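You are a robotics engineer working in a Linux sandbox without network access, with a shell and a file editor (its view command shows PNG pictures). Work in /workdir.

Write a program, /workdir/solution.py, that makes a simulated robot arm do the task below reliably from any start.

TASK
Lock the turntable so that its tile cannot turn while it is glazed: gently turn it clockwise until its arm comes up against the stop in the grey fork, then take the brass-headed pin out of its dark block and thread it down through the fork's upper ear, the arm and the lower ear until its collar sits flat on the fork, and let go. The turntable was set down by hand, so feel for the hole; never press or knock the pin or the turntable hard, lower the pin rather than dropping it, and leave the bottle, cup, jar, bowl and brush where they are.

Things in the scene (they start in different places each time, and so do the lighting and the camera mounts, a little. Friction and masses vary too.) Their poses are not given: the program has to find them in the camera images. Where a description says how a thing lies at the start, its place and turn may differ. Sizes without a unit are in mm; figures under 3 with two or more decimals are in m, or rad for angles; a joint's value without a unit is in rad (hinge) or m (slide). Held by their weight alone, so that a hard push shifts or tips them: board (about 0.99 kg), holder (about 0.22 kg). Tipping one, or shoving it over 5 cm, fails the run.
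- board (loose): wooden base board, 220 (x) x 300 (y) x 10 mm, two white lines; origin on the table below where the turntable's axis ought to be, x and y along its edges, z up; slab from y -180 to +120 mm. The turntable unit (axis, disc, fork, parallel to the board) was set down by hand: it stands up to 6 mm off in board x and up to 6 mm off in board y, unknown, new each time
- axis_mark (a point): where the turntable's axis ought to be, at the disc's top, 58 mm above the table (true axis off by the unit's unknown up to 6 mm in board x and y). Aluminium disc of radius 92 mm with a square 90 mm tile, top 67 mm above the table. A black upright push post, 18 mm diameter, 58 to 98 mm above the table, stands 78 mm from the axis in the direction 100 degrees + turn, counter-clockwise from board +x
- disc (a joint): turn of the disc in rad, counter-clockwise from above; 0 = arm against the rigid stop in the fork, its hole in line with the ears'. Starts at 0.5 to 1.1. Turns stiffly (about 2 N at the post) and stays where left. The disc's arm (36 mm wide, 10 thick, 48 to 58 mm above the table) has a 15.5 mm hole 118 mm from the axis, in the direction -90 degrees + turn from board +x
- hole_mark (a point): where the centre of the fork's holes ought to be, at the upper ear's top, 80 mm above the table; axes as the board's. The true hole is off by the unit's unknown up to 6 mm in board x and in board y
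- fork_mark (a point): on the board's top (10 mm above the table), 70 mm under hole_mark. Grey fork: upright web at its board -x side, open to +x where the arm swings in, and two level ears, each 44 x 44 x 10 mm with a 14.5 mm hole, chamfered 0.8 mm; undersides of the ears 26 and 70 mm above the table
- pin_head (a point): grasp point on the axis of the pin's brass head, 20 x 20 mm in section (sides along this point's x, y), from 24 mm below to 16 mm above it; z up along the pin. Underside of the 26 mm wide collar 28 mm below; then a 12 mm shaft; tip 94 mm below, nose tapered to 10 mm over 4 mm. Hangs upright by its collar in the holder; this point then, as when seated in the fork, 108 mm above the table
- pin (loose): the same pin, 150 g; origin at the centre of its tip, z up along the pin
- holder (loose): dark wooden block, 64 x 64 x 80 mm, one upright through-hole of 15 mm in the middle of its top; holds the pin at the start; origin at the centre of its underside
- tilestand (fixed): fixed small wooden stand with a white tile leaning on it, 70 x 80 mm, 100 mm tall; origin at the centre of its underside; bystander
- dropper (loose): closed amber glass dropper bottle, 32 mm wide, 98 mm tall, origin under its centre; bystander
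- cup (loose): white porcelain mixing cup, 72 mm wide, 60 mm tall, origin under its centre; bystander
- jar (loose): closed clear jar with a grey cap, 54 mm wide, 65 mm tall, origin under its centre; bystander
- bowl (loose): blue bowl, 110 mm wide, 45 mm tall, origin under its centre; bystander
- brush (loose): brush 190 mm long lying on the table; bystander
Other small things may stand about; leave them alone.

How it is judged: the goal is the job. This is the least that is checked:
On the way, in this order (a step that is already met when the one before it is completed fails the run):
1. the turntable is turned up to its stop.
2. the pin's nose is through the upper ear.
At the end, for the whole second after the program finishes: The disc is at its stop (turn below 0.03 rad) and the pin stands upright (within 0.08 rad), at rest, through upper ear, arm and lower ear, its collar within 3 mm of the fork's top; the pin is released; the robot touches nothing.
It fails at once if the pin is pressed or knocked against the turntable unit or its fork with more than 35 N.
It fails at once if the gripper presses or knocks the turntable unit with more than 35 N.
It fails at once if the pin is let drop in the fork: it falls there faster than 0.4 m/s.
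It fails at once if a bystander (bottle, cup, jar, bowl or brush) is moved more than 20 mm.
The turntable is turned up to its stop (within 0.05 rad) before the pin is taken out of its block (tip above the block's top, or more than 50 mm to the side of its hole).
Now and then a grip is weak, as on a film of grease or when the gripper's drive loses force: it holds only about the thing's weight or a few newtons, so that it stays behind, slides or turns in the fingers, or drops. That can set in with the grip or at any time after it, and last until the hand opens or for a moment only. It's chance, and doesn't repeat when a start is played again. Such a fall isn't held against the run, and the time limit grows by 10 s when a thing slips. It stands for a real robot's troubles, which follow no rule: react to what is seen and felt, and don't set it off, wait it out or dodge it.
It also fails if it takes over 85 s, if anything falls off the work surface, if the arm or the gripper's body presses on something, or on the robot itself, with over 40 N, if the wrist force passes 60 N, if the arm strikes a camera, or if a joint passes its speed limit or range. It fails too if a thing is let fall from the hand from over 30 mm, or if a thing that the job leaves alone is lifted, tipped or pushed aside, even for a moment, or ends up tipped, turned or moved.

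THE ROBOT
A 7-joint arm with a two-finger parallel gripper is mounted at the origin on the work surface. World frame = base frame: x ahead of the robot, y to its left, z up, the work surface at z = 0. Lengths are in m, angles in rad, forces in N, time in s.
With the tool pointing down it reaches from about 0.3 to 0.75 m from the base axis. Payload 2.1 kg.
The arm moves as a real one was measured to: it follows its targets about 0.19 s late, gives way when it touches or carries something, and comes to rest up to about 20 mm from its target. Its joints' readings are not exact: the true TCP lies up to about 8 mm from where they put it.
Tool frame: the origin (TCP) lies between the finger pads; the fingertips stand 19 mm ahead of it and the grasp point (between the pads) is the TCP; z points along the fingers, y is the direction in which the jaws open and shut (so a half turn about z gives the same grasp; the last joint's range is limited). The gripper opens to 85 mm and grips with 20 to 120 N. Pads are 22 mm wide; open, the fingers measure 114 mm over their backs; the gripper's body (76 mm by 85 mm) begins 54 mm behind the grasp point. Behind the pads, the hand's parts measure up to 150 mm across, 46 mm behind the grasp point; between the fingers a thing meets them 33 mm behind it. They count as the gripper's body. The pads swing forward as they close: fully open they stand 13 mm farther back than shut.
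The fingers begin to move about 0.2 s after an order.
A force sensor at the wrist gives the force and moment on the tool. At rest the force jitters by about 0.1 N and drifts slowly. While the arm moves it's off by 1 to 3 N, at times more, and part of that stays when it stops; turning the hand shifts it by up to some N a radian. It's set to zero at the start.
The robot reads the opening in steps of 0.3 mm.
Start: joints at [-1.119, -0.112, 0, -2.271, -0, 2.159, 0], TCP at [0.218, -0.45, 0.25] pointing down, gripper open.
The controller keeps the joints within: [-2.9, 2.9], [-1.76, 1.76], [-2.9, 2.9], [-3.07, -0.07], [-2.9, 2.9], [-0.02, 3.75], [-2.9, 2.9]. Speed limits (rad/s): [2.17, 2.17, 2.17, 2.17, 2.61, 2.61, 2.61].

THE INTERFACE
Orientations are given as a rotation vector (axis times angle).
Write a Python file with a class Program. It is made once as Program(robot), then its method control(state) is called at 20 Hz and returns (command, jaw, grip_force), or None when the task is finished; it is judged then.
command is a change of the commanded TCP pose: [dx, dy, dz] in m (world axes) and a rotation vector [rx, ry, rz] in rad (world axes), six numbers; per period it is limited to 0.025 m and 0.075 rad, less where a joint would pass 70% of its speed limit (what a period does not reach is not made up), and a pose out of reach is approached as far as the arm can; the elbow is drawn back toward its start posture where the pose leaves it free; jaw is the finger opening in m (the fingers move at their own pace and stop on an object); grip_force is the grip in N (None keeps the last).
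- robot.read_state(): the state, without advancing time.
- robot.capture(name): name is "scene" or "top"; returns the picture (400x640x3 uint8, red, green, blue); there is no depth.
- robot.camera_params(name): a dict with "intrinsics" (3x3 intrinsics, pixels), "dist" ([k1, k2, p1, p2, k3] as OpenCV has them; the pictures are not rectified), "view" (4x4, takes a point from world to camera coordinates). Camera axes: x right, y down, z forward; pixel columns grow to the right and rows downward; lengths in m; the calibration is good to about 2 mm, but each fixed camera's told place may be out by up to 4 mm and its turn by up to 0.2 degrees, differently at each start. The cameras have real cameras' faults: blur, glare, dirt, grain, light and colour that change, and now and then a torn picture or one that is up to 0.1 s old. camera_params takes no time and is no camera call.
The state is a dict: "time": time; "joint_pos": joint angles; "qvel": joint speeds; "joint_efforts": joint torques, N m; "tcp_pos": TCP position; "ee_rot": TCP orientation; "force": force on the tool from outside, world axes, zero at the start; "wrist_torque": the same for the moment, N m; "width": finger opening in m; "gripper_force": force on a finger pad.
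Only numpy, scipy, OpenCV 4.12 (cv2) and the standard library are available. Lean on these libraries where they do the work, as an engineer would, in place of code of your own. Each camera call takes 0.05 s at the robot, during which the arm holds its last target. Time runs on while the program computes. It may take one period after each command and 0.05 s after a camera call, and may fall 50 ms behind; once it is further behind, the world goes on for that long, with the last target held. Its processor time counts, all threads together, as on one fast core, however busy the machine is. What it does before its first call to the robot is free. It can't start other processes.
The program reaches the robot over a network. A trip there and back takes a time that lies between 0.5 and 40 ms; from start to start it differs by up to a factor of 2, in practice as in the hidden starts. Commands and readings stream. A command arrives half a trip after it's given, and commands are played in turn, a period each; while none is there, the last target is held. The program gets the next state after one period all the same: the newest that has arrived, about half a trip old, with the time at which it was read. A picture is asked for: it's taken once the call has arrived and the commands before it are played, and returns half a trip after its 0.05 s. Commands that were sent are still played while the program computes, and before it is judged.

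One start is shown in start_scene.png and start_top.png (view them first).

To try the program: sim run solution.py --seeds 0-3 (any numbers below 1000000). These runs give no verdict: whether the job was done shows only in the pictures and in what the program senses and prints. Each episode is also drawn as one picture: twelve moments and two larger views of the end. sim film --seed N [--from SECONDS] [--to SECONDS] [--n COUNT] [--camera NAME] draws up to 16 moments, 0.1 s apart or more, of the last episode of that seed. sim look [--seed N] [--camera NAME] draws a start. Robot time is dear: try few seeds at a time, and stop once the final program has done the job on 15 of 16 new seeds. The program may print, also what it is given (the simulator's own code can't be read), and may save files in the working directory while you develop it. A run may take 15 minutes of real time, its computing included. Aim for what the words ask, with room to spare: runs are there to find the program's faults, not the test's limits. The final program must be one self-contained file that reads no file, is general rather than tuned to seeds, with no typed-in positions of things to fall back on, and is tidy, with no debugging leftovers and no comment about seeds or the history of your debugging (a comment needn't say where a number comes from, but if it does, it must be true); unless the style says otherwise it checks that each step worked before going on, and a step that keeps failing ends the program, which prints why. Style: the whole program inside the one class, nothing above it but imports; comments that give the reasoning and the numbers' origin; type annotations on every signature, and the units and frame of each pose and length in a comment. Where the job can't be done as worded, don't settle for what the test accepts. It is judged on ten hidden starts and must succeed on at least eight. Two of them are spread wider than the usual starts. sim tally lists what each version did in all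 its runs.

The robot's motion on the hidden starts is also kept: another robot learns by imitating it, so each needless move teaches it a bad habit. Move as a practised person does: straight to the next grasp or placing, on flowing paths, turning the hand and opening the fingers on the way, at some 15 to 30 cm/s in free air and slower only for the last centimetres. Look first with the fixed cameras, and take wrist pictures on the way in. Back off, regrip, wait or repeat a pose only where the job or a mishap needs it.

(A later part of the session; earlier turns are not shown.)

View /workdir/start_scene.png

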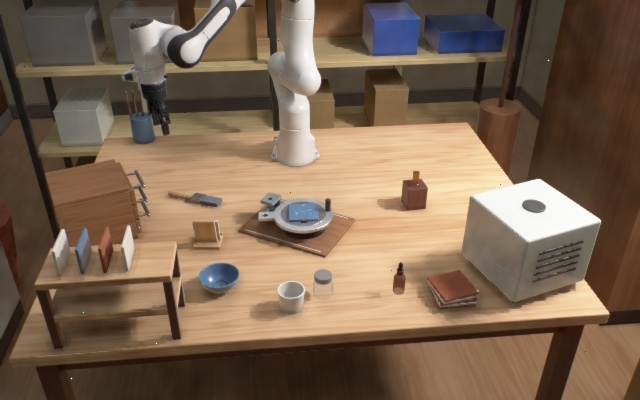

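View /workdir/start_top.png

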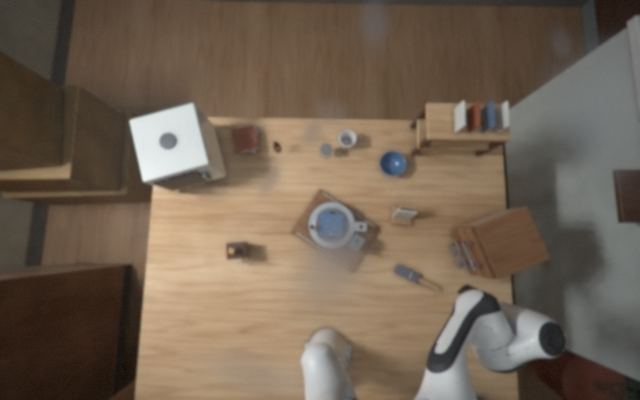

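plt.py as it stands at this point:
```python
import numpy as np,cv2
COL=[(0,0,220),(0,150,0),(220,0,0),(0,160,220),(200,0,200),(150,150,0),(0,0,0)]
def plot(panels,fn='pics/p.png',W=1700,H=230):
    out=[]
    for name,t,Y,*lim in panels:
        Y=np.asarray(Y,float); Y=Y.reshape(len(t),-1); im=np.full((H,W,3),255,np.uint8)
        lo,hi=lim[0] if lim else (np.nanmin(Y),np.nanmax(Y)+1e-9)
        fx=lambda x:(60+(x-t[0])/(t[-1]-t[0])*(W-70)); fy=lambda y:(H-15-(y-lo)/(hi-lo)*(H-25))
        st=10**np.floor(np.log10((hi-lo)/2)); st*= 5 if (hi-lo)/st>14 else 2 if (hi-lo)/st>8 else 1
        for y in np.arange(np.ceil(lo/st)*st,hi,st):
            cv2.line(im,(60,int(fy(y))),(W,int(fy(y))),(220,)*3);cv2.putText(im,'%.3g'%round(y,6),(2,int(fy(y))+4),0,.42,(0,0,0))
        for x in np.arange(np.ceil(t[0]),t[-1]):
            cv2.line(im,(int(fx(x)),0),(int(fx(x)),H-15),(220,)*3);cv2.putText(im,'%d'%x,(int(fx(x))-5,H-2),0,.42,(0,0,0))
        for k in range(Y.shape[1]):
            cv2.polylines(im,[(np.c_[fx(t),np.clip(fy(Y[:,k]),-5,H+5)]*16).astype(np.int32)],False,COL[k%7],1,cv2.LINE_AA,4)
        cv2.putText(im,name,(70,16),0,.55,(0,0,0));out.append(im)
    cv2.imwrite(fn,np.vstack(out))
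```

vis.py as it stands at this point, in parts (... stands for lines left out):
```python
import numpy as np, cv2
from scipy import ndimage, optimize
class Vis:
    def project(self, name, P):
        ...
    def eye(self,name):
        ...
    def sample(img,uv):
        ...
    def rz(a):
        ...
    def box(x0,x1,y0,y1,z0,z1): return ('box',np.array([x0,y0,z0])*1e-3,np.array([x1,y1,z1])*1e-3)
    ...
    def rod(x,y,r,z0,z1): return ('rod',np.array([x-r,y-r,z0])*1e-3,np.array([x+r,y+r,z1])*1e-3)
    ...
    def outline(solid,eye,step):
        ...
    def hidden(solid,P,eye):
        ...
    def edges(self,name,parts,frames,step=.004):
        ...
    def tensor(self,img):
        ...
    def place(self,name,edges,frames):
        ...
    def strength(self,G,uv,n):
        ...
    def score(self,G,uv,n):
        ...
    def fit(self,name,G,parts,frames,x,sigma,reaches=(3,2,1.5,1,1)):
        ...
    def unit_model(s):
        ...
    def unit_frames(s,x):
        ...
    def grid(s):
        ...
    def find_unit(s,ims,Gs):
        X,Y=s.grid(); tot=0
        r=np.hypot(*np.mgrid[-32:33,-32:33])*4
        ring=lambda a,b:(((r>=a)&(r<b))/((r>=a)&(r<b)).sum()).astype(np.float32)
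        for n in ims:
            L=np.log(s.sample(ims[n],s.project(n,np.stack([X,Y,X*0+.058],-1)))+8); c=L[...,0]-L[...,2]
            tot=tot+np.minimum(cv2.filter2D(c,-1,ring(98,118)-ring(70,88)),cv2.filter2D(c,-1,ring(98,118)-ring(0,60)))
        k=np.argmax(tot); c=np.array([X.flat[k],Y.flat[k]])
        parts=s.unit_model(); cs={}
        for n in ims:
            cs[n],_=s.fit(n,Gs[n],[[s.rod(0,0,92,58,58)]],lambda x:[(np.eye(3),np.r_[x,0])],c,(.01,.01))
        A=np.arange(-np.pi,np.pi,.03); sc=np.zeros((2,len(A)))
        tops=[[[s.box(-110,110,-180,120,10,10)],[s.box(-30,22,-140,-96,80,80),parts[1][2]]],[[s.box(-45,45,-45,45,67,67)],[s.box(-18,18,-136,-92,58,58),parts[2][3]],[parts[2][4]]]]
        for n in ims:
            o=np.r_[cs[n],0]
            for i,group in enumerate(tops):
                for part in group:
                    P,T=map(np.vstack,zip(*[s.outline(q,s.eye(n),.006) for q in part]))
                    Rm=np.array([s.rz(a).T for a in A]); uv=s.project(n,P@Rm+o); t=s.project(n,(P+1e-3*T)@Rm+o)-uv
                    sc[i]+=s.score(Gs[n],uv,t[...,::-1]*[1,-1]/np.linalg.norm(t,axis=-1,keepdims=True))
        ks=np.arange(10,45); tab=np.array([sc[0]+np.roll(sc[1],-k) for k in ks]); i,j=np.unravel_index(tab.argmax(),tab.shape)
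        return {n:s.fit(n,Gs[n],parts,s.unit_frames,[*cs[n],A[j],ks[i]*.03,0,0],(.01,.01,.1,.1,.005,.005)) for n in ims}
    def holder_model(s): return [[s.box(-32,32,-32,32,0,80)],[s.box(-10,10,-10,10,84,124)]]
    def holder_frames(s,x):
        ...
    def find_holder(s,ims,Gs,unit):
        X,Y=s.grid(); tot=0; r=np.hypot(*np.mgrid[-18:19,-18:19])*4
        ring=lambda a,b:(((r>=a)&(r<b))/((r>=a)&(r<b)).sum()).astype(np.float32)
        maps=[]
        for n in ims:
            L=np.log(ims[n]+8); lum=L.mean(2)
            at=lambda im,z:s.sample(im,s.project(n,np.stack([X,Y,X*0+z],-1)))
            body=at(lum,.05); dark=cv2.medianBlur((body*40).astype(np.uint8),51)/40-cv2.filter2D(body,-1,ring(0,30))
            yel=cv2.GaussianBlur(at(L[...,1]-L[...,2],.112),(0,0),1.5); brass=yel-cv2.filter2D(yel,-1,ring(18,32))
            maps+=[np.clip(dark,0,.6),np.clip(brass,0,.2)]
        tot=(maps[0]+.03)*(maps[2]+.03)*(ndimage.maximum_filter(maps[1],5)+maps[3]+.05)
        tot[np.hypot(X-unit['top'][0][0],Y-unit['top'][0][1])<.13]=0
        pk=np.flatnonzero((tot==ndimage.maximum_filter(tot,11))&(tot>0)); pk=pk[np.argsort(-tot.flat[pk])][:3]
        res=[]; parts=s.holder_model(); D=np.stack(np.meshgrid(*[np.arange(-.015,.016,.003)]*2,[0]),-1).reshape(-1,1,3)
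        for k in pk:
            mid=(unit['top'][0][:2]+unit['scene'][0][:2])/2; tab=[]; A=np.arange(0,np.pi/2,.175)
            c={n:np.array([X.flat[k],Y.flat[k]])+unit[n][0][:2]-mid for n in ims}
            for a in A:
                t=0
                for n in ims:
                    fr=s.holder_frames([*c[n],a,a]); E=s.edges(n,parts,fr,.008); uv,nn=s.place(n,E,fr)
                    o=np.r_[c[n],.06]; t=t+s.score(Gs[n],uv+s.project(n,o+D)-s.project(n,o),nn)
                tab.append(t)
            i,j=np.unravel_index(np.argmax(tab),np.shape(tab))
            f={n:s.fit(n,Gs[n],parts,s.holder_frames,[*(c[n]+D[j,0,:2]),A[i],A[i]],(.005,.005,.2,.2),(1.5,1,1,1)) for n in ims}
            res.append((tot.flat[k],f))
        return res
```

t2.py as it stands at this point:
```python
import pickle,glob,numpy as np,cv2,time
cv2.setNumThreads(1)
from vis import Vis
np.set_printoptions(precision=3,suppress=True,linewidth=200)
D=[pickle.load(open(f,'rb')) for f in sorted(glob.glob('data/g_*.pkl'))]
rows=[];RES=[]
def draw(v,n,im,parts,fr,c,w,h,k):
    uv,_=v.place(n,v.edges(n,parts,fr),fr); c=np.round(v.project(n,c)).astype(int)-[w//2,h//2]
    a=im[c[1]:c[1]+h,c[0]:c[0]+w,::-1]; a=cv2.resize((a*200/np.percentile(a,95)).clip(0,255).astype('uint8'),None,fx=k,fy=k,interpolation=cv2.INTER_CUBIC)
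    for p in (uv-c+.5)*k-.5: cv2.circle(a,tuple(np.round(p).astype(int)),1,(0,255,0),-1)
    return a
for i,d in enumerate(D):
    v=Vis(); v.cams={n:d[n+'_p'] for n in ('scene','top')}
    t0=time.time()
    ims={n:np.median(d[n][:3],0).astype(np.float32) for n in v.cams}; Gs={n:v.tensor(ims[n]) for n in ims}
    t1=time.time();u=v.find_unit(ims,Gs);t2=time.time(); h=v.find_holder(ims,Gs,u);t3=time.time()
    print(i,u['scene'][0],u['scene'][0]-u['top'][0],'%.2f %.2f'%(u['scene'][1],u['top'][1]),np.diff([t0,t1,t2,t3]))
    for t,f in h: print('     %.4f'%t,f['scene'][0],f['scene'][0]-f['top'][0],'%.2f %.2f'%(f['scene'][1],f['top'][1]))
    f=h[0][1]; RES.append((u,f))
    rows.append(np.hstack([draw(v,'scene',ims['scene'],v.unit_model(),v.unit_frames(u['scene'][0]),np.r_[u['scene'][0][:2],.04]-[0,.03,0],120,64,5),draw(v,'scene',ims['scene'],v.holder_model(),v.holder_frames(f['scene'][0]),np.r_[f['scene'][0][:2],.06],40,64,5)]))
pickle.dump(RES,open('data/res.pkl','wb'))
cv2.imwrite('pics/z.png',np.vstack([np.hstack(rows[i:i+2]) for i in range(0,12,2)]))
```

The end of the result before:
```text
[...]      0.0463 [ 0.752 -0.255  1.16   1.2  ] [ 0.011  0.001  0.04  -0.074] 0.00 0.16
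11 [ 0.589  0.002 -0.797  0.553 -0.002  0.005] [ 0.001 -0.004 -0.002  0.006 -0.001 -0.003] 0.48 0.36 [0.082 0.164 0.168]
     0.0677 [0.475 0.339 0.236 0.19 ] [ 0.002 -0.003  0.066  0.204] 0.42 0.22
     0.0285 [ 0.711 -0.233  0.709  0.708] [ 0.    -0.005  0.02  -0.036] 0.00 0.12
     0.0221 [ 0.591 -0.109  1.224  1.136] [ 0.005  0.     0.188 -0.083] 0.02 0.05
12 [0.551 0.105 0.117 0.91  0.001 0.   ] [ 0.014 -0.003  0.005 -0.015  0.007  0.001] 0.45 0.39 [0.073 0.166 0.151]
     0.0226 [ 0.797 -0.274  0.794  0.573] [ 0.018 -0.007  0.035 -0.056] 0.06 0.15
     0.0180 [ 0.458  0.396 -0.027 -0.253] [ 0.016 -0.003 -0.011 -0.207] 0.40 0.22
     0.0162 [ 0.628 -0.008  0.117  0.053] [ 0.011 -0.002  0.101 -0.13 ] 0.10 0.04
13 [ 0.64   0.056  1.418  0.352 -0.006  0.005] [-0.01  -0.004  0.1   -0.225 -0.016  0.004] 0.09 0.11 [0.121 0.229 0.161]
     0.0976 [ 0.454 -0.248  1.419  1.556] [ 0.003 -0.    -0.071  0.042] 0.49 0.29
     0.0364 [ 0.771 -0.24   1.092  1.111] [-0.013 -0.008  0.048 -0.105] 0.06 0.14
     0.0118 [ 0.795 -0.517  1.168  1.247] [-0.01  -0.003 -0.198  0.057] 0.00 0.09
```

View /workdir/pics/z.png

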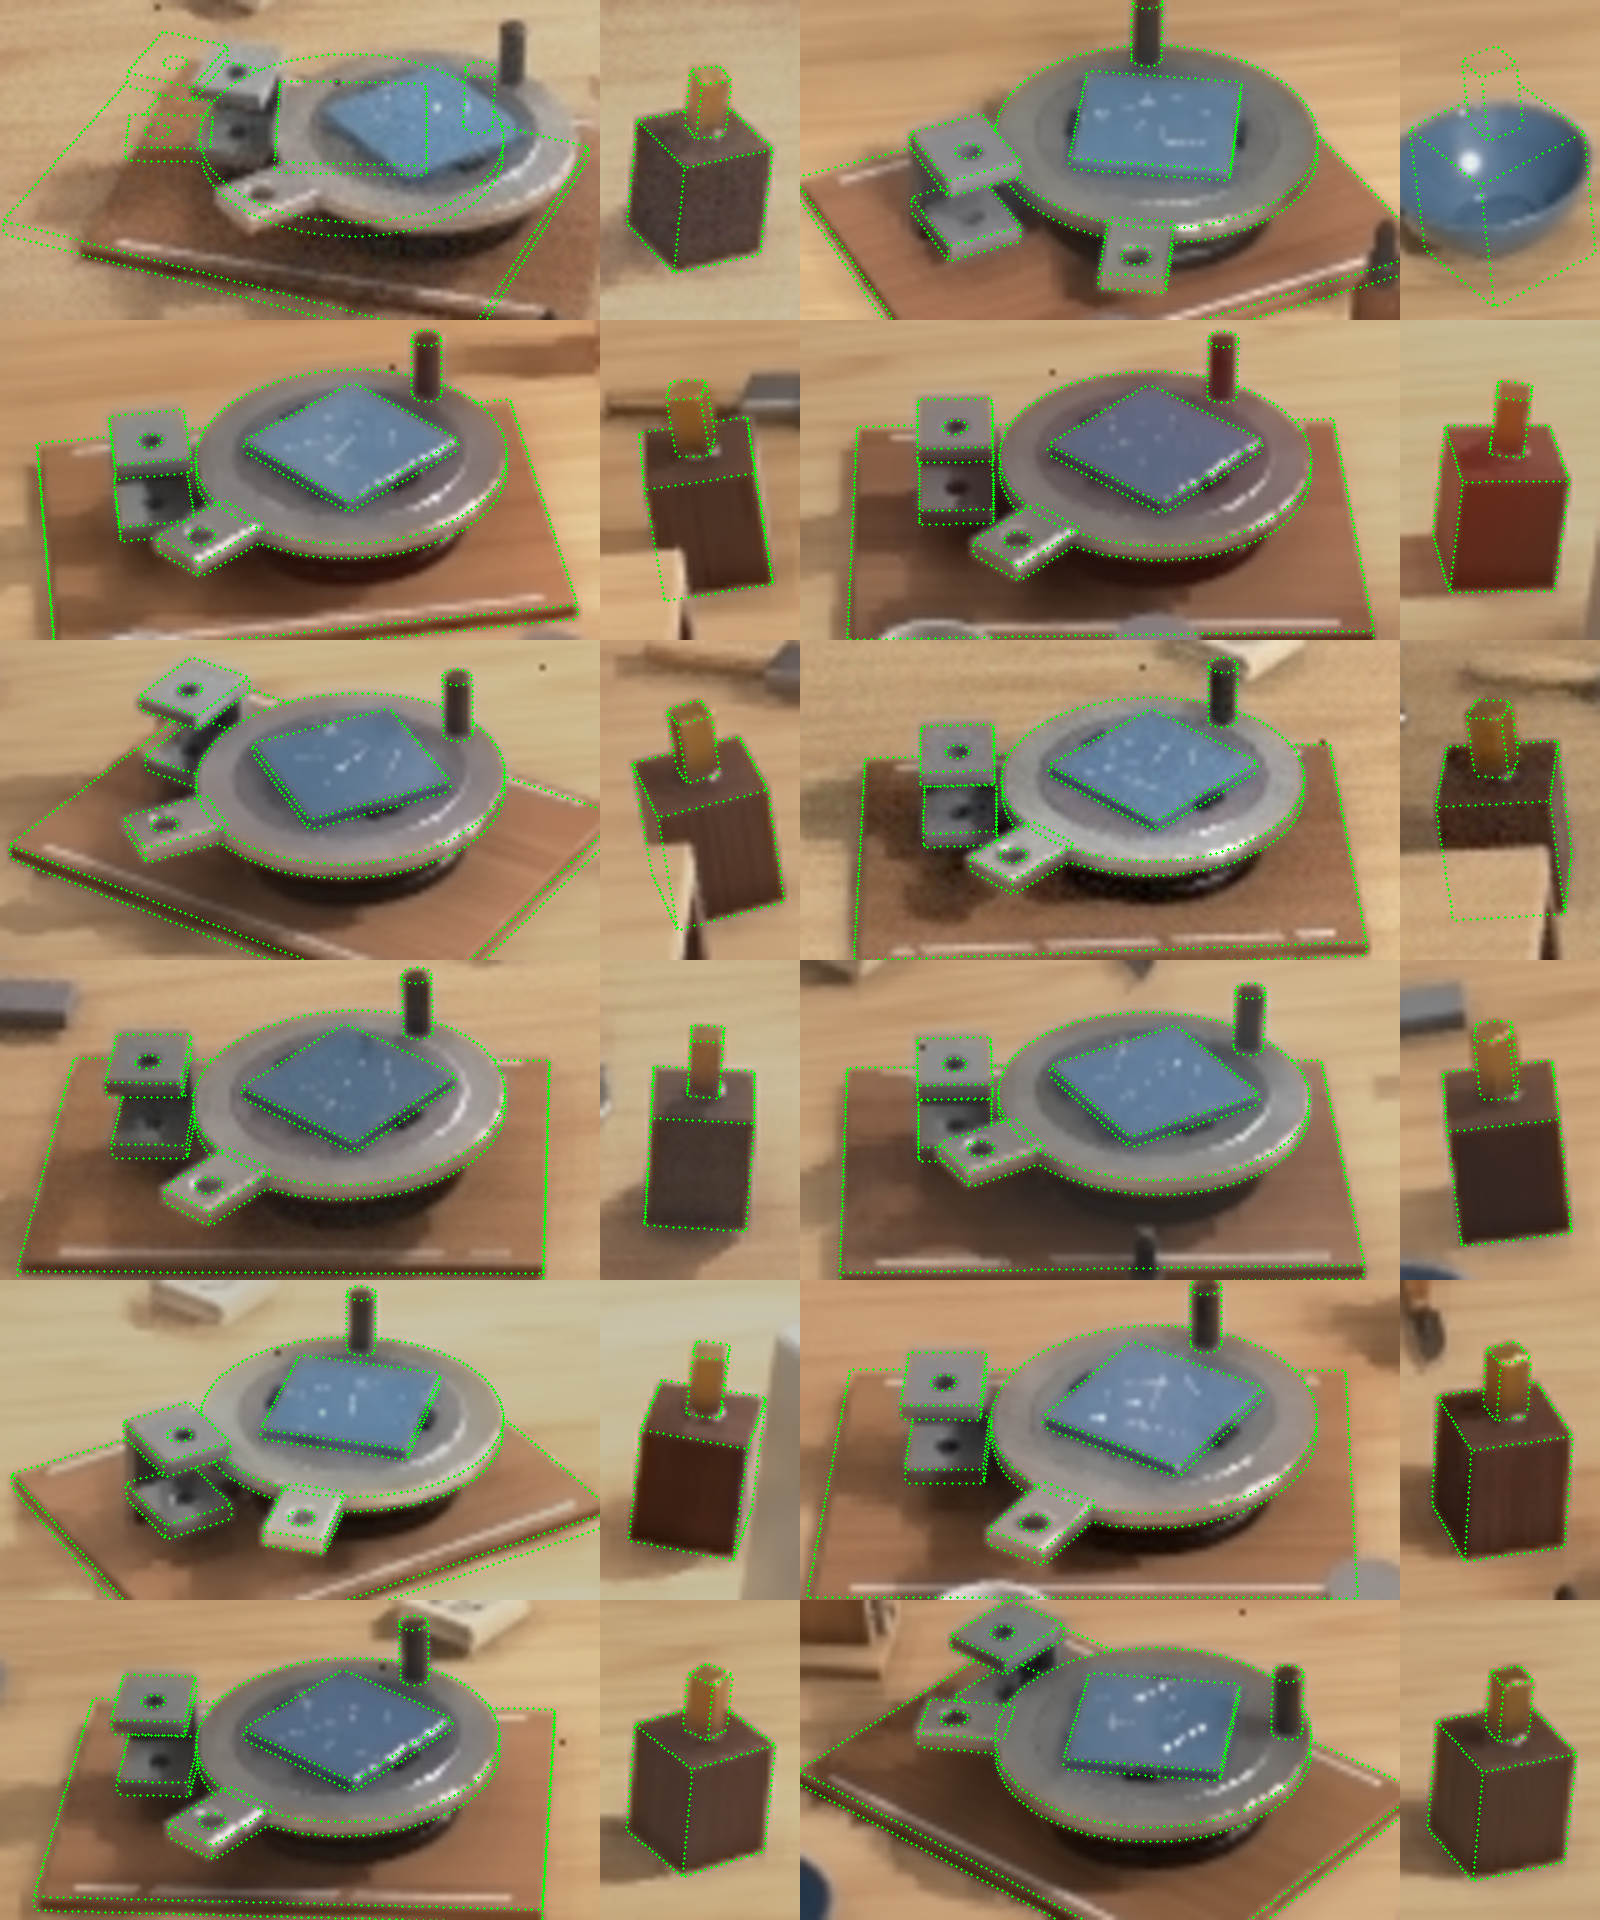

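```bash
cd /workdir; python3 - <<'E'
s=open('vis.py').read()
a=s.index("        X,Y=s.grid(); tot=0\n        r=np.hypot(*np.mgrid[-32"); b=s.index("        parts=s.unit_model(); cs={}")
s=s[:a]+'''        X,Y=s.grid(); votes={}
        i,j=np.mgrid[-25:26,-25:26]; ring=np.exp(-.5*(np.hypot(i,j)-23)**2); ring/=ring.sum(); ang=2*np.arctan2(j,i)
        for n in ims:
            L=np.log(s.sample(ims[n],s.project(n,np.stack([X,Y,X*0+.058],-1)))+8); c=cv2.GaussianBlur(L[...,0]-L[...,2],(0,0),1)
            gi,gj=np.gradient(c); m=np.hypot(gi,gj)+.02
            votes[n]=cv2.filter2D(gi/m,-1,ring*np.cos(ang/2))+cv2.filter2D(gj/m,-1,ring*np.sin(ang/2))
        tot=votes['top']+ndimage.maximum_filter(votes['scene'],(7,5))
        k=np.argmax(tot); c=np.array([X.flat[k],Y.flat[k]])
        pk=np.flatnonzero(tot==ndimage.maximum_filter(tot,11)); print(np.sort(tot.flat[pk])[-3:])
'''+s[b:]
open('vis.py','w').write(s)
E
sed -i "s/f=h\[0\]\[1\];/f=max(h,key=lambda q:q[1]['scene'][1]+q[1]['top'][1])[1];/; s/^    for t,f in h.*//" t2.py; OMP_NUM_THREADS=1 python3 t2.py
cat > t3.py <<'E'
import pickle,glob,numpy as np,cv2,time
from vis import Vis
np.set_printoptions(precision=2,suppress=True,linewidth=200)
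D=[pickle.load(open(f,'rb')) for f in sorted(glob.glob('data/g_*.pkl'))]
RES=pickle.load(open('data/res.pkl','rb'));rows=[]
for d,(u,f) in zip(D,RES):
    v=Vis(); v.cams={n:d[n+'_p'] for n in ('scene','top')}; n='scene'
    im=np.median(d[n][:3],0).astype(np.float32); G=v.tensor(im); x=f[n][0]
    A=np.arange(0,np.pi/2,np.pi/24); sc=[];rs=[]
    c=np.round(v.project(n,np.r_[x[:2],.104])).astype(int)-[10,12]
    for a in A:
        parts=[[v.box(-10,10,-10,10,86,124)]]; fr=lambda y:[(v.rz(a),np.r_[y,0])]
        y,s=v.fit(n,G,parts,fr,x[:2],(.001,.001),(1,1)); sc.append(s)
        # region
        K=6; lab=np.zeros((24*K,20*K),np.uint8); R=v.rz(a); o=np.r_[y,0]
        def poly(P,l): cv2.fillConvexPoly(lab,np.round(((v.project(n,P)-c+.5)*K-.5)*16).astype(np.int32),l,8,4)
        sq=np.array([[1,1,0],[-1,1,0],[-1,-1,0],[1,-1,0.]])
        poly(sq*.032@v.rz(x[2]).T+np.r_[x[:2],.08],1)
        q=sq*.01@R.T+o; l=2
        for i in range(4):
            p0,p1=q[i],q[(i+1)%4]
            if ((p0+p1)/2-o)@(v.eye(n)-(p0+p1)/2)>0: poly(np.array([p0+[0,0,.084],p1+[0,0,.084],p1+[0,0,.124],p0+[0,0,.124]]),l); l+=1
        poly(q+[0,0,.124],4)
        M=np.stack([cv2.GaussianBlur(cv2.resize((lab==k).astype(np.float32),(20,24),interpolation=cv2.INTER_AREA),(0,0),.6) for k in range(5)],-1)
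        yy,xx=np.mgrid[:24,:20]; cc=v.project(n,np.r_[x[:2],.108])-c; m=(np.abs(xx-cc[0])<7)&(yy-cc[1]<5)&(yy-cc[1]>-9)
        I=im[c[1]:c[1]+24,c[0]:c[0]+20][m]; M=M[m]; r=I-M@np.linalg.lstsq(M,I,rcond=1e-3)[0]; rs.append(np.abs(r).mean())
    sc=np.array(sc);rs=np.array(rs)
    print('%.2f %.2f holder %.2f'%(A[sc.argmax()],A[rs.argmin()],x[2]%(np.pi/2)),sc,rs/rs.min())
    a=im[c[1]:c[1]+24,c[0]:c[0]+20,::-1]; a=cv2.resize((a*200/np.percentile(a,95)).clip(0,255).astype('uint8'),None,fx=12,fy=12,interpolation=cv2.INTER_CUBIC)
    b=a.copy();fr=[(v.rz(A[rs.argmin()]),np.r_[x[:2],0])];uv,_=v.place(n,v.edges(n,parts,fr,.002),fr)
    for p in (uv-c+.5)*12-.5: cv2.circle(b,tuple(np.round(p).astype(int)),1,(0,255,0),-1)
    rows.append(np.vstack([a,b]))
cv2.imwrite('pics/z.png',np.vstack([np.hstack(rows[:7]),np.hstack(rows[7:14])]))
E
python3 t3.py
```

View /workdir/pics/z.png

```text
[0.632 0.968 1.075]
0 [ 0.53   0.121 -0.379  0.856 -0.008  0.004] [-0.017  0.003  0.027 -0.028 -0.005 -0.001] 0.43 0.35 [0.112 0.167 0.174]
[0.609 0.994 1.219]
1 [ 0.641  0.096  0.31   1.    -0.     0.001] [ 0.009 -0.007 -0.003  0.001 -0.007  0.002] 0.43 0.42 [0.094 0.176 0.181]
[0.73  1.13  1.352]
2 [0.586 0.021 0.012 0.632 0.004 0.004] [-0.001  0.003  0.026 -0.003  0.003 -0.   ] 0.47 0.42 [0.072 0.14  0.154]
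[0.653 1.043 1.251]
3 [ 0.597  0.104 -0.105  0.794 -0.001  0.001] [ 0.005 -0.002 -0.003  0.018  0.001 -0.002] 0.45 0.43 [0.097 0.172 0.146]
[0.67  0.976 1.263]
4 [ 0.552 -0.04  -0.689  1.008 -0.002 -0.005] [-0.004 -0.002 -0.016  0.029 -0.01  -0.003] 0.46 0.39 [0.084 0.181 0.187]
[0.582 1.107 1.306]
5 [ 0.498 -0.041 -0.028  0.757 -0.004  0.   ] [-0.    -0.004  0.003  0.005 -0.006  0.   ] 0.50 0.45 [0.09  0.166 0.156]
[0.686 0.957 1.29 ]
6 [ 0.554 -0.092 -0.136  0.901 -0.     0.004] [ 0.006 -0.001  0.048 -0.04  -0.002  0.004] 0.47 0.37 [0.101 0.18  0.187]
[1.009 1.015 1.249]
7 [ 0.557  0.186 -0.15   0.503 -0.001  0.006] [-0.003  0.005  0.014 -0.015 -0.002 -0.001] 0.51 0.45 [0.084 0.184 0.229]
[0.643 0.643 1.147]
8 [ 0.527  0.097  0.379  0.792  0.001 -0.   ] [ 0.014 -0.001  0.001  0.011 -0.005 -0.003] 0.46 0.44 [0.082 0.194 0.186]
[0.657 1.037 1.254]
9 [ 0.654 -0.013 -0.12   1.019  0.006  0.007] [-0.005  0.002  0.046 -0.048  0.002  0.001] 0.45 0.38 [0.085 0.192 0.2  ]
[0.657 0.659 1.262]
10 [ 0.495 -0.051 -0.168  0.923  0.002 -0.002] [ 0.008  0.004  0.019 -0.003 -0.003  0.002] 0.48 0.39 [0.091 0.189 0.168]
[0.49  0.575 1.213]
11 [ 0.589  0.002 -0.797  0.554 -0.002  0.005] [ 0.001 -0.004 -0.002  0.007 -0.001 -0.003] 0.48 0.36 [0.064 0.181 0.175]
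[0.701 0.995 1.153]
12 [0.551 0.105 0.117 0.91  0.001 0.   ] [ 0.014 -0.003  0.005 -0.015  0.007  0.001] 0.45 0.39 [0.082 0.164 0.167]
[0.781 1.079 1.2  ]
13 [ 0.623  0.101  0.186  0.868 -0.002  0.007] [ 0.002 -0.002  0.001 -0.004 -0.006  0.   ] 0.46 0.42 [0.097 0.179 0.173]
1.44 0.00 holder 0.27 [0.2  0.19 0.18 0.14 0.12 0.11 0.1  0.1  0.1  0.14 0.19 0.21] [1.   1.19 1.38 1.51 1.55 1.52 1.38 1.21 1.21 1.44 1.31 1.07]
1.31 1.18 holder 0.02 [0.13 0.06 0.04 0.02 0.01 0.01 0.04 0.08 0.11 0.13 0.19 0.17] [1.08 1.12 1.17 1.22 1.22 1.19 1.13 1.07 1.02 1.   1.01 1.03]
1.18 1.05 holder 0.12 [ 0.03 -0.02  0.02  0.05  0.05  0.04  0.04  0.03  0.06  0.08  0.08  0.07] [1.05 1.1  1.07 1.06 1.03 1.02 1.01 1.01 1.   1.   1.   1.03]
1.18 1.18 holder 1.45 [0.15 0.08 0.03 0.   0.03 0.09 0.17 0.25 0.31 0.33 0.28 0.22] [2.02 2.47 2.8  2.92 2.92 2.71 2.34 1.89 1.44 1.   1.13 1.57]
0.39 0.39 holder 0.32 [0.17 0.18 0.26 0.27 0.24 0.2  0.13 0.08 0.06 0.07 0.07 0.1 ] [1.35 1.47 1.01 1.   1.28 1.5  1.67 1.79 1.8  1.74 1.59 1.4 ]
1.05 1.44 holder 0.01 [0.11 0.12 0.12 0.11 0.08 0.06 0.1  0.15 0.17 0.16 0.12 0.11] [1.1  1.21 1.13 1.05 1.04 1.08 1.11 1.12 1.1  1.06 1.01 1.  ]
1.18 1.31 holder 1.34 [ 0.2   0.13  0.04 -0.03 -0.03  0.02  0.11  0.19  0.27  0.33  0.32  0.26] [1.78 2.2  2.57 2.8  2.85 2.73 2.45 2.09 1.71 1.29 1.   1.33]
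0.65 0.39 holder 0.03 [0.05 0.08 0.1  0.12 0.15 0.16 0.15 0.13 0.1  0.09 0.08 0.08] [1.29 1.1  1.01 1.   1.06 1.13 1.17 1.19 1.18 1.13 1.12 1.19]
1.18 1.18 holder 1.07 [0.17 0.09 0.03 0.02 0.05 0.1  0.17 0.23 0.27 0.29 0.27 0.22] [2.07 2.4  2.59 2.61 2.52 2.28 1.95 1.63 1.31 1.   1.25 1.63]
0.26 0.13 holder 0.13 [0.08 0.12 0.15 0.14 0.13 0.11 0.08 0.06 0.05 0.03 0.01 0.11] [1.02 1.   1.06 1.13 1.19 1.2  1.18 1.15 1.18 1.33 1.56 1.12]
0.92 0.92 holder 0.37 [0.16 0.1  0.08 0.11 0.16 0.19 0.2  0.21 0.19 0.18 0.17 0.19] [1.32 1.45 1.51 1.51 1.4  1.27 1.11 1.   1.03 1.24 1.25 1.25]
1.44 0.00 holder 0.24 [0.19 0.2  0.18 0.16 0.12 0.09 0.07 0.08 0.09 0.1  0.16 0.21] [1.   1.12 1.26 1.37 1.43 1.42 1.36 1.25 1.23 1.46 1.24 1.07]
1.31 1.18 holder 1.54 [ 0.16  0.08  0.   -0.02 -0.01  0.    0.05  0.11  0.17  0.22  0.25  0.22] [1.51 1.69 1.81 1.87 1.86 1.78 1.64 1.44 1.22 1.   1.08 1.3 ]
0.00 1.44 holder 1.42 [0.27 0.27 0.23 0.15 0.09 0.05 0.04 0.07 0.12 0.18 0.24 0.27] [1.06 1.12 1.33 1.67 1.95 2.13 2.2  2.14 1.95 1.67 1.29 1.  ]
```

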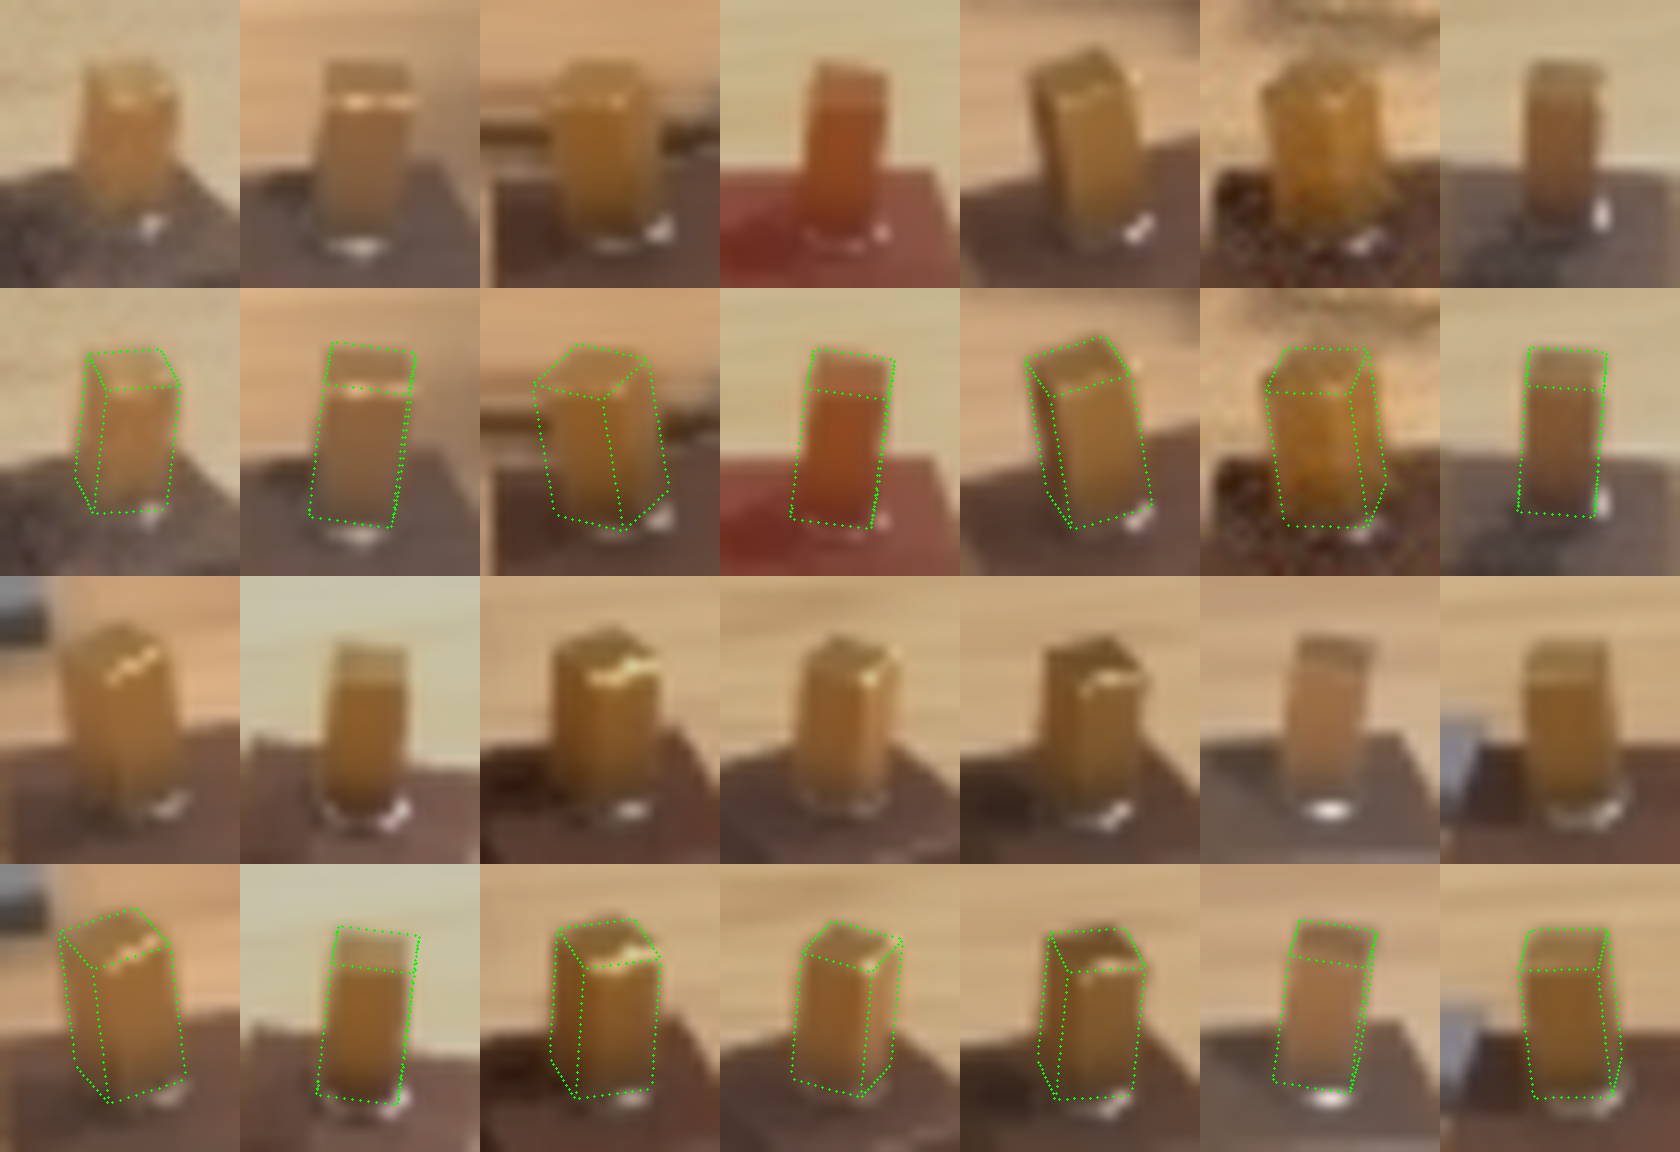

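```bash
cd /workdir; cat > kin.py <<'E'
import numpy as np
from scipy.spatial.transform import Rotation as R
A=[0,0,0,.0825,-.0825,0,.088];Dd=[.333,0,.316,0,.384,0,0];AL=np.array([0,-1,1,1,-1,1,1])*np.pi/2
def fk(q,tool=np.eye(4)):
    T=np.eye(4);Z=[];O=[]
    for a,d,al,t in zip(A,Dd,AL,q):
        c,s,ca,sa=np.cos(t),np.sin(t),np.cos(al),np.sin(al)
        T=T@np.array([[c,-s,0,a],[s*ca,c*ca,-sa,-d*sa],[s*sa,c*sa,ca,d*ca],[0,0,0,1]]);Z.append(T[:3,2]);O.append(T[:3,3])
    T=T@tool;Z=np.array(Z);O=np.array(O)
    return T,np.vstack([np.cross(Z,T[:3,3]-O).T,Z.T])
E
cat > t4.py <<'E'
import pickle,numpy as np
from kin import *
from plt import plot
np.set_printoptions(precision=4,suppress=True,linewidth=200)
L,ims=pickle.load(open('data/ident.pkl','rb'))
def pose(s):
    T=np.eye(4);T[:3,:3]=R.from_rotvec(s['ee_rot']).as_matrix();T[:3,3]=s['tcp_pos'];return T
for i in (0,100,400): tool=np.linalg.inv(fk(L[i][0]['joint_pos'])[0])@pose(L[i][0]);print(tool[:3].ravel())
np.save('data/tool.npy',tool)
q0=np.array([-1.119, -0.112, 0, -2.271, -0, 2.159, 0]);T=fk(q0,tool)[0];print(T[:3,3])
t=np.array([s['time'] for s,c in L]);Q=np.array([s['joint_pos'] for s,c in L]);E=[]
for s,c in L:
    T[:3,3]+=c[:3];T[:3,:3]=R.from_rotvec(c[3:]).as_matrix()@T[:3,:3]
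    M,J=fk(s['joint_pos'],tool);e=np.r_[T[:3,3]-M[:3,3],R.from_matrix(T[:3,:3]@M[:3,:3].T).as_rotvec()]
    E.append(np.linalg.pinv(J)@e)
E=np.array(E);V=np.array([s['qvel'] for s,c in L]);F=np.array([s['joint_efforts'] for s,c in L])
plot([('q%d'%(j+1),t,np.c_[E[:,j],V[:,j]*.2,E[:,j]-V[:,j]*.23],(-.04,.04)) for j in range(7)]+[('q',t,Q-Q[150],(-.3,.3))],H=200)
E
python3 t4.py
```

View /workdir/pics/p.png

```text
[ 1.      0.     -0.      0.     -0.      1.     -0.     -0.      0.      0.      1.      0.2614]
[ 1.      0.     -0.      0.     -0.      1.     -0.     -0.      0.      0.      1.      0.2614]
[ 1.      0.     -0.     -0.     -0.      1.     -0.     -0.      0.      0.      1.      0.2614]
[ 0.2183 -0.4497  0.2504]
```

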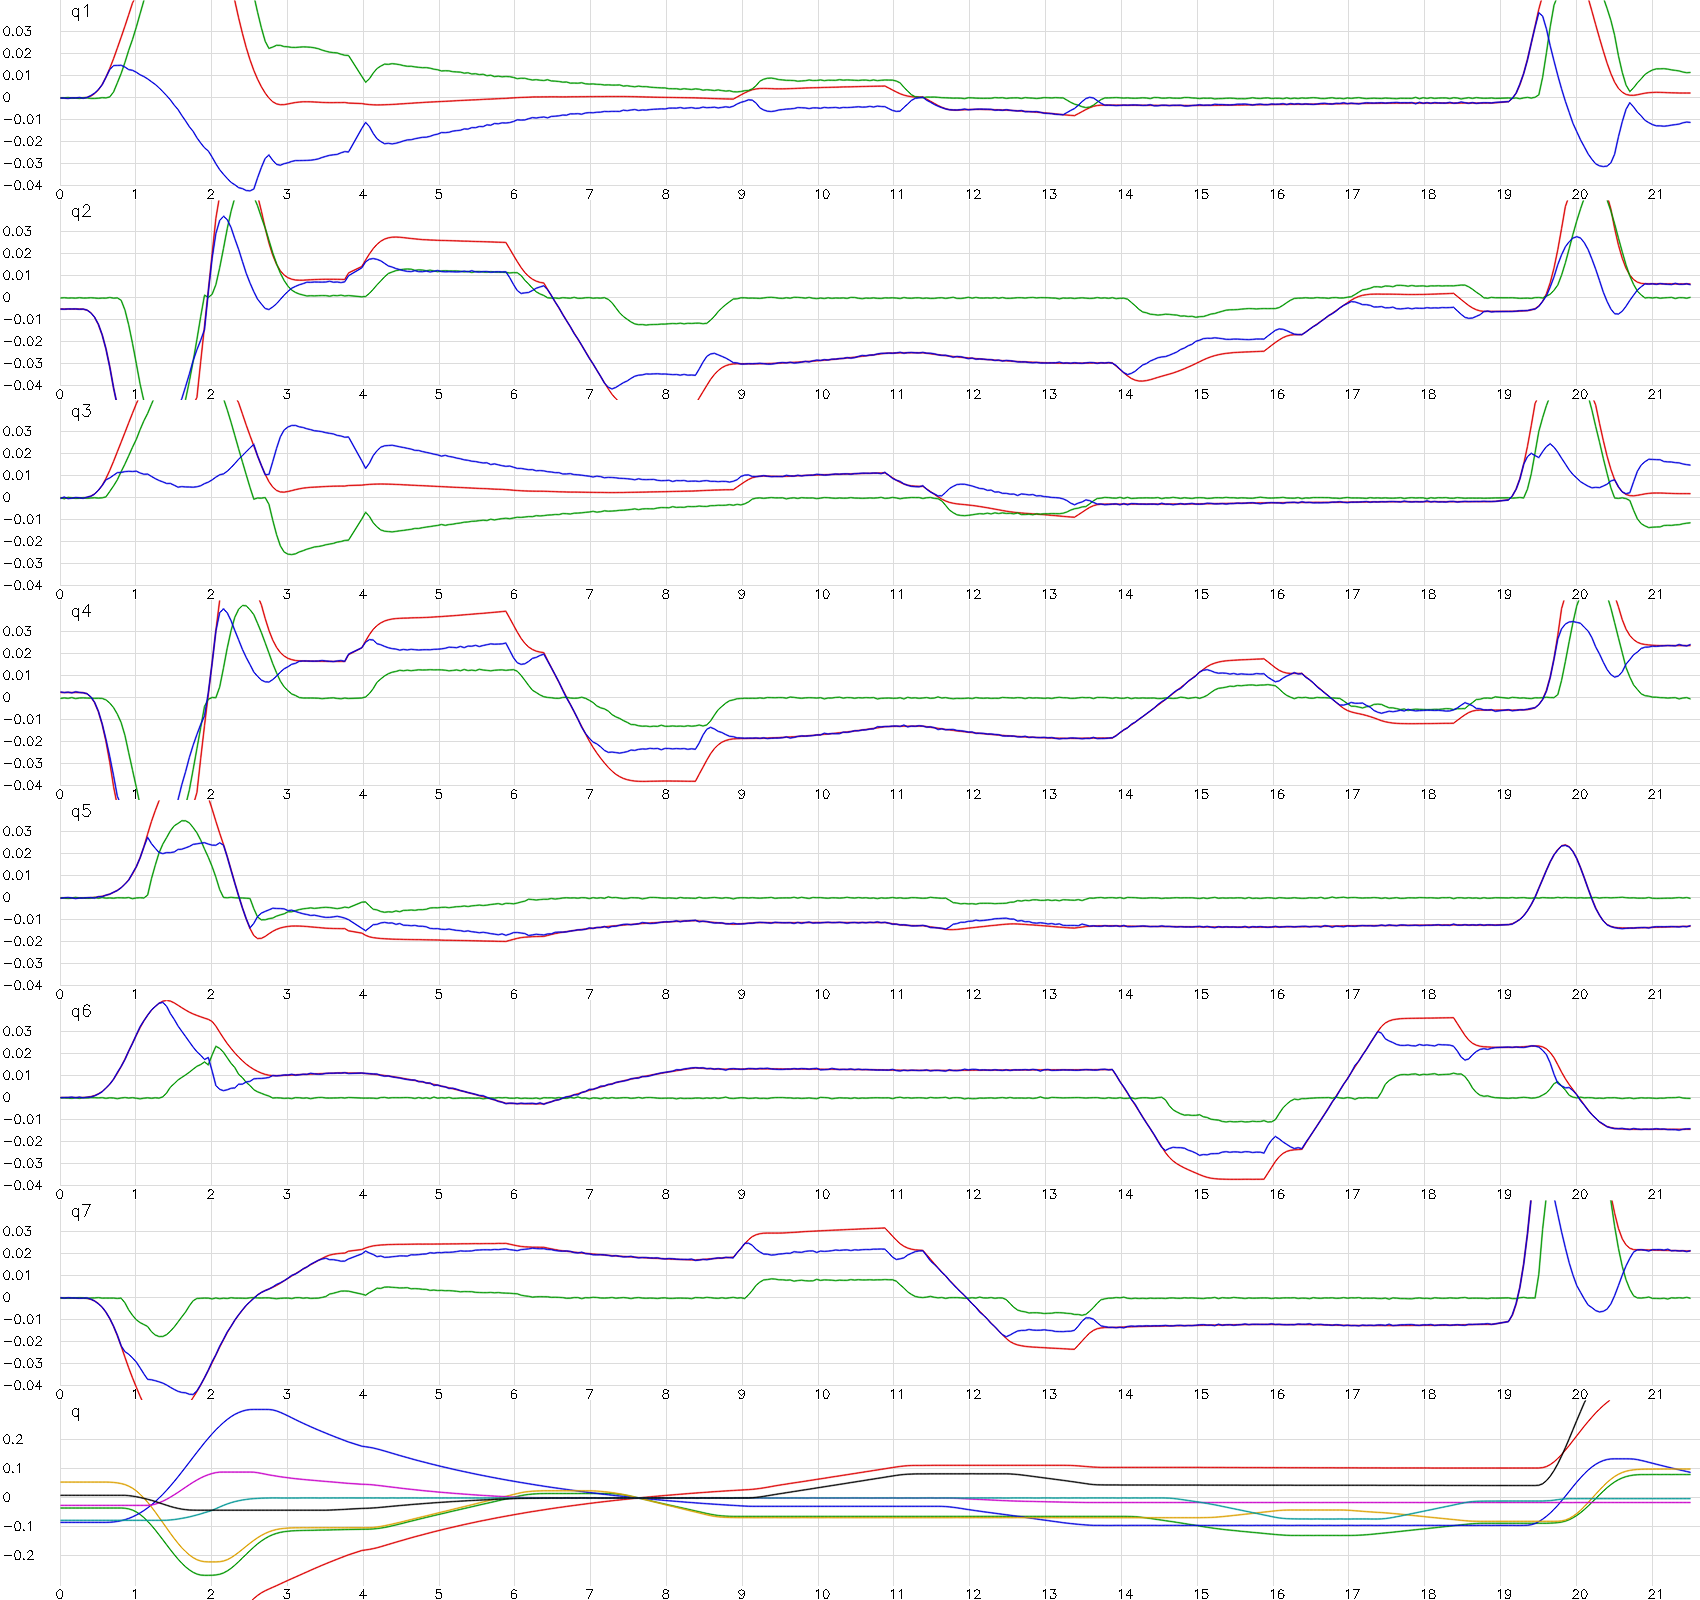

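```bash
cd /workdir; cat > sur.py <<'E'
import numpy as np
from kin import *
TOOL=np.eye(4);TOOL[2,3]=.2614
Q0=np.array([-1.119, -0.112, 0, -2.271, -0, 2.159, 0])
KQ=np.array([40,30,50,25,35,25,10.]);DQ=np.array([4,6,5,5,3,2,1.])
P0=np.r_[[.7,.9,.7,.9,.6,.6,.3],1,1,1,1,.02,.05,0,0,.107]
class Arm:
    def __init__(s,p):
        s.p=p;s.qt=Q0.copy();s.q=np.array([-1.119,-0.107,0,-2.2735,0,2.1587,0]);s.v=np.zeros(7);s.T=fk(Q0,TOOL)[0];s.hist=[Q0.copy()]*6;s.ext=None;s.F=np.zeros(3)
    def step(s,c):
        p=s.p;s.T[:3,3]+=c[:3];s.T[:3,:3]=R.from_rotvec(c[3:]).as_matrix()@s.T[:3,:3]
        for i in range(2):
            M,J=fk(s.qt,TOOL);e=np.r_[s.T[:3,3]-M[:3,3],R.from_matrix(s.T[:3,:3]@M[:3,:3].T).as_rotvec()];Ji=np.linalg.pinv(J)
            s.qt=s.qt+Ji@e+((np.eye(7)-Ji@J)@(Q0-s.qt)*p[11] if i==0 else 0)
        s.hist=s.hist[1:]+[s.qt];H=np.array(s.hist)
        t=np.eye(4);t[2,3]=p[15];J=fk(s.q,t)[1];T0,Jt=fk(s.q,TOOL);q0=s.q.copy()
        K=np.diag(KQ)*p[7]+J.T@np.diag([750]*3+[15]*3)@J*p[8];D=np.diag(DQ)*p[9]+J.T@np.diag([37]*3+[2]*3)@J*p[10]
        M=np.diag([.3,.5,.3,.3,.1,.1,.1])+4*J[:3].T@J[:3];n=4;dt=.05/n
        for k in range(n):
            u=np.clip(4+(k+1)/n-p[12]/.05,0,4.999);qt=H[int(u)]+(H[int(u)+1]-H[int(u)])*(u-int(u))
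            Am=M/dt+D+K*dt;b=M@s.v/dt+K@(qt-s.q)+np.array([0,p[13],0,p[14],0,0,0]);v=s.v.copy()
            if s.ext: s.F=s.ext(T0[:3,3]+Jt[:3]@(s.q-q0),Jt[:3]@s.v);b+=Jt[:3].T@s.F
            for it in range(6):
                for j in range(7):
                    r=b[j]-Am[j]@v+Am[j,j]*v[j];v[j]=(r-min(max(r,-p[j]),p[j]))/Am[j,j]
            s.v=v;s.q=s.q+v*dt
    def state(s):
        T=fk(s.q,TOOL)[0];return {'tcp_pos':T[:3,3],'ee_rot':R.from_matrix(T[:3,:3]).as_rotvec(),'joint_pos':s.q,'qvel':s.v}
def res(p):
    a=Arm(p);o=[];tp=0
    for s,c in L:
        while s['time']-tp>.04: a.step(np.zeros(6));tp+=.05
        tp=s['time']+.05
        m=a.state();o.append(np.r_[(m['tcp_pos']-s['tcp_pos'])*1e3,(R.from_rotvec(m['ee_rot'])*R.from_rotvec(s['ee_rot']).inv()).as_rotvec()*300,(a.q-s['joint_pos'])*30]);a.step(c)
    return np.array(o).ravel()
if __name__=='__main__':
    import pickle;from scipy.optimize import least_squares;from multiprocessing import Pool
    from plt import plot
    L,_=pickle.load(open('data/ident.pkl','rb'));sc=np.r_[[.1]*7,.1,.1,.1,.1,.003,.01,.1,.1,.03]
    with Pool(4) as pl:
        r=least_squares(res,P0,x_scale=sc,loss='soft_l1',max_nfev=25,workers=pl.map,diff_step=1e-2)
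    print(r.x.round(3),r.cost);np.save('data/sur.npy',r.x);o=r.fun.reshape(len(L),-1);t=np.arange(len(L))*.05
    plot([('p',t,o[:,:3]),('r',t,o[:,3:6]/300),('q',t,o[:,6:]/30)])
E
time OMP_NUM_THREADS=1 python3 sur.py
```

View /workdir/pics/p.png

```text
[ 1.898  4.166  1.282  3.07   1.814  3.005  1.279  5.6    1.549  4.246
  0.393  0.143  0.147  5.953 -3.706  0.085] 12982.152930305485

real	1m32.166s
user	4m18.115s
sys	0m0.386s
```

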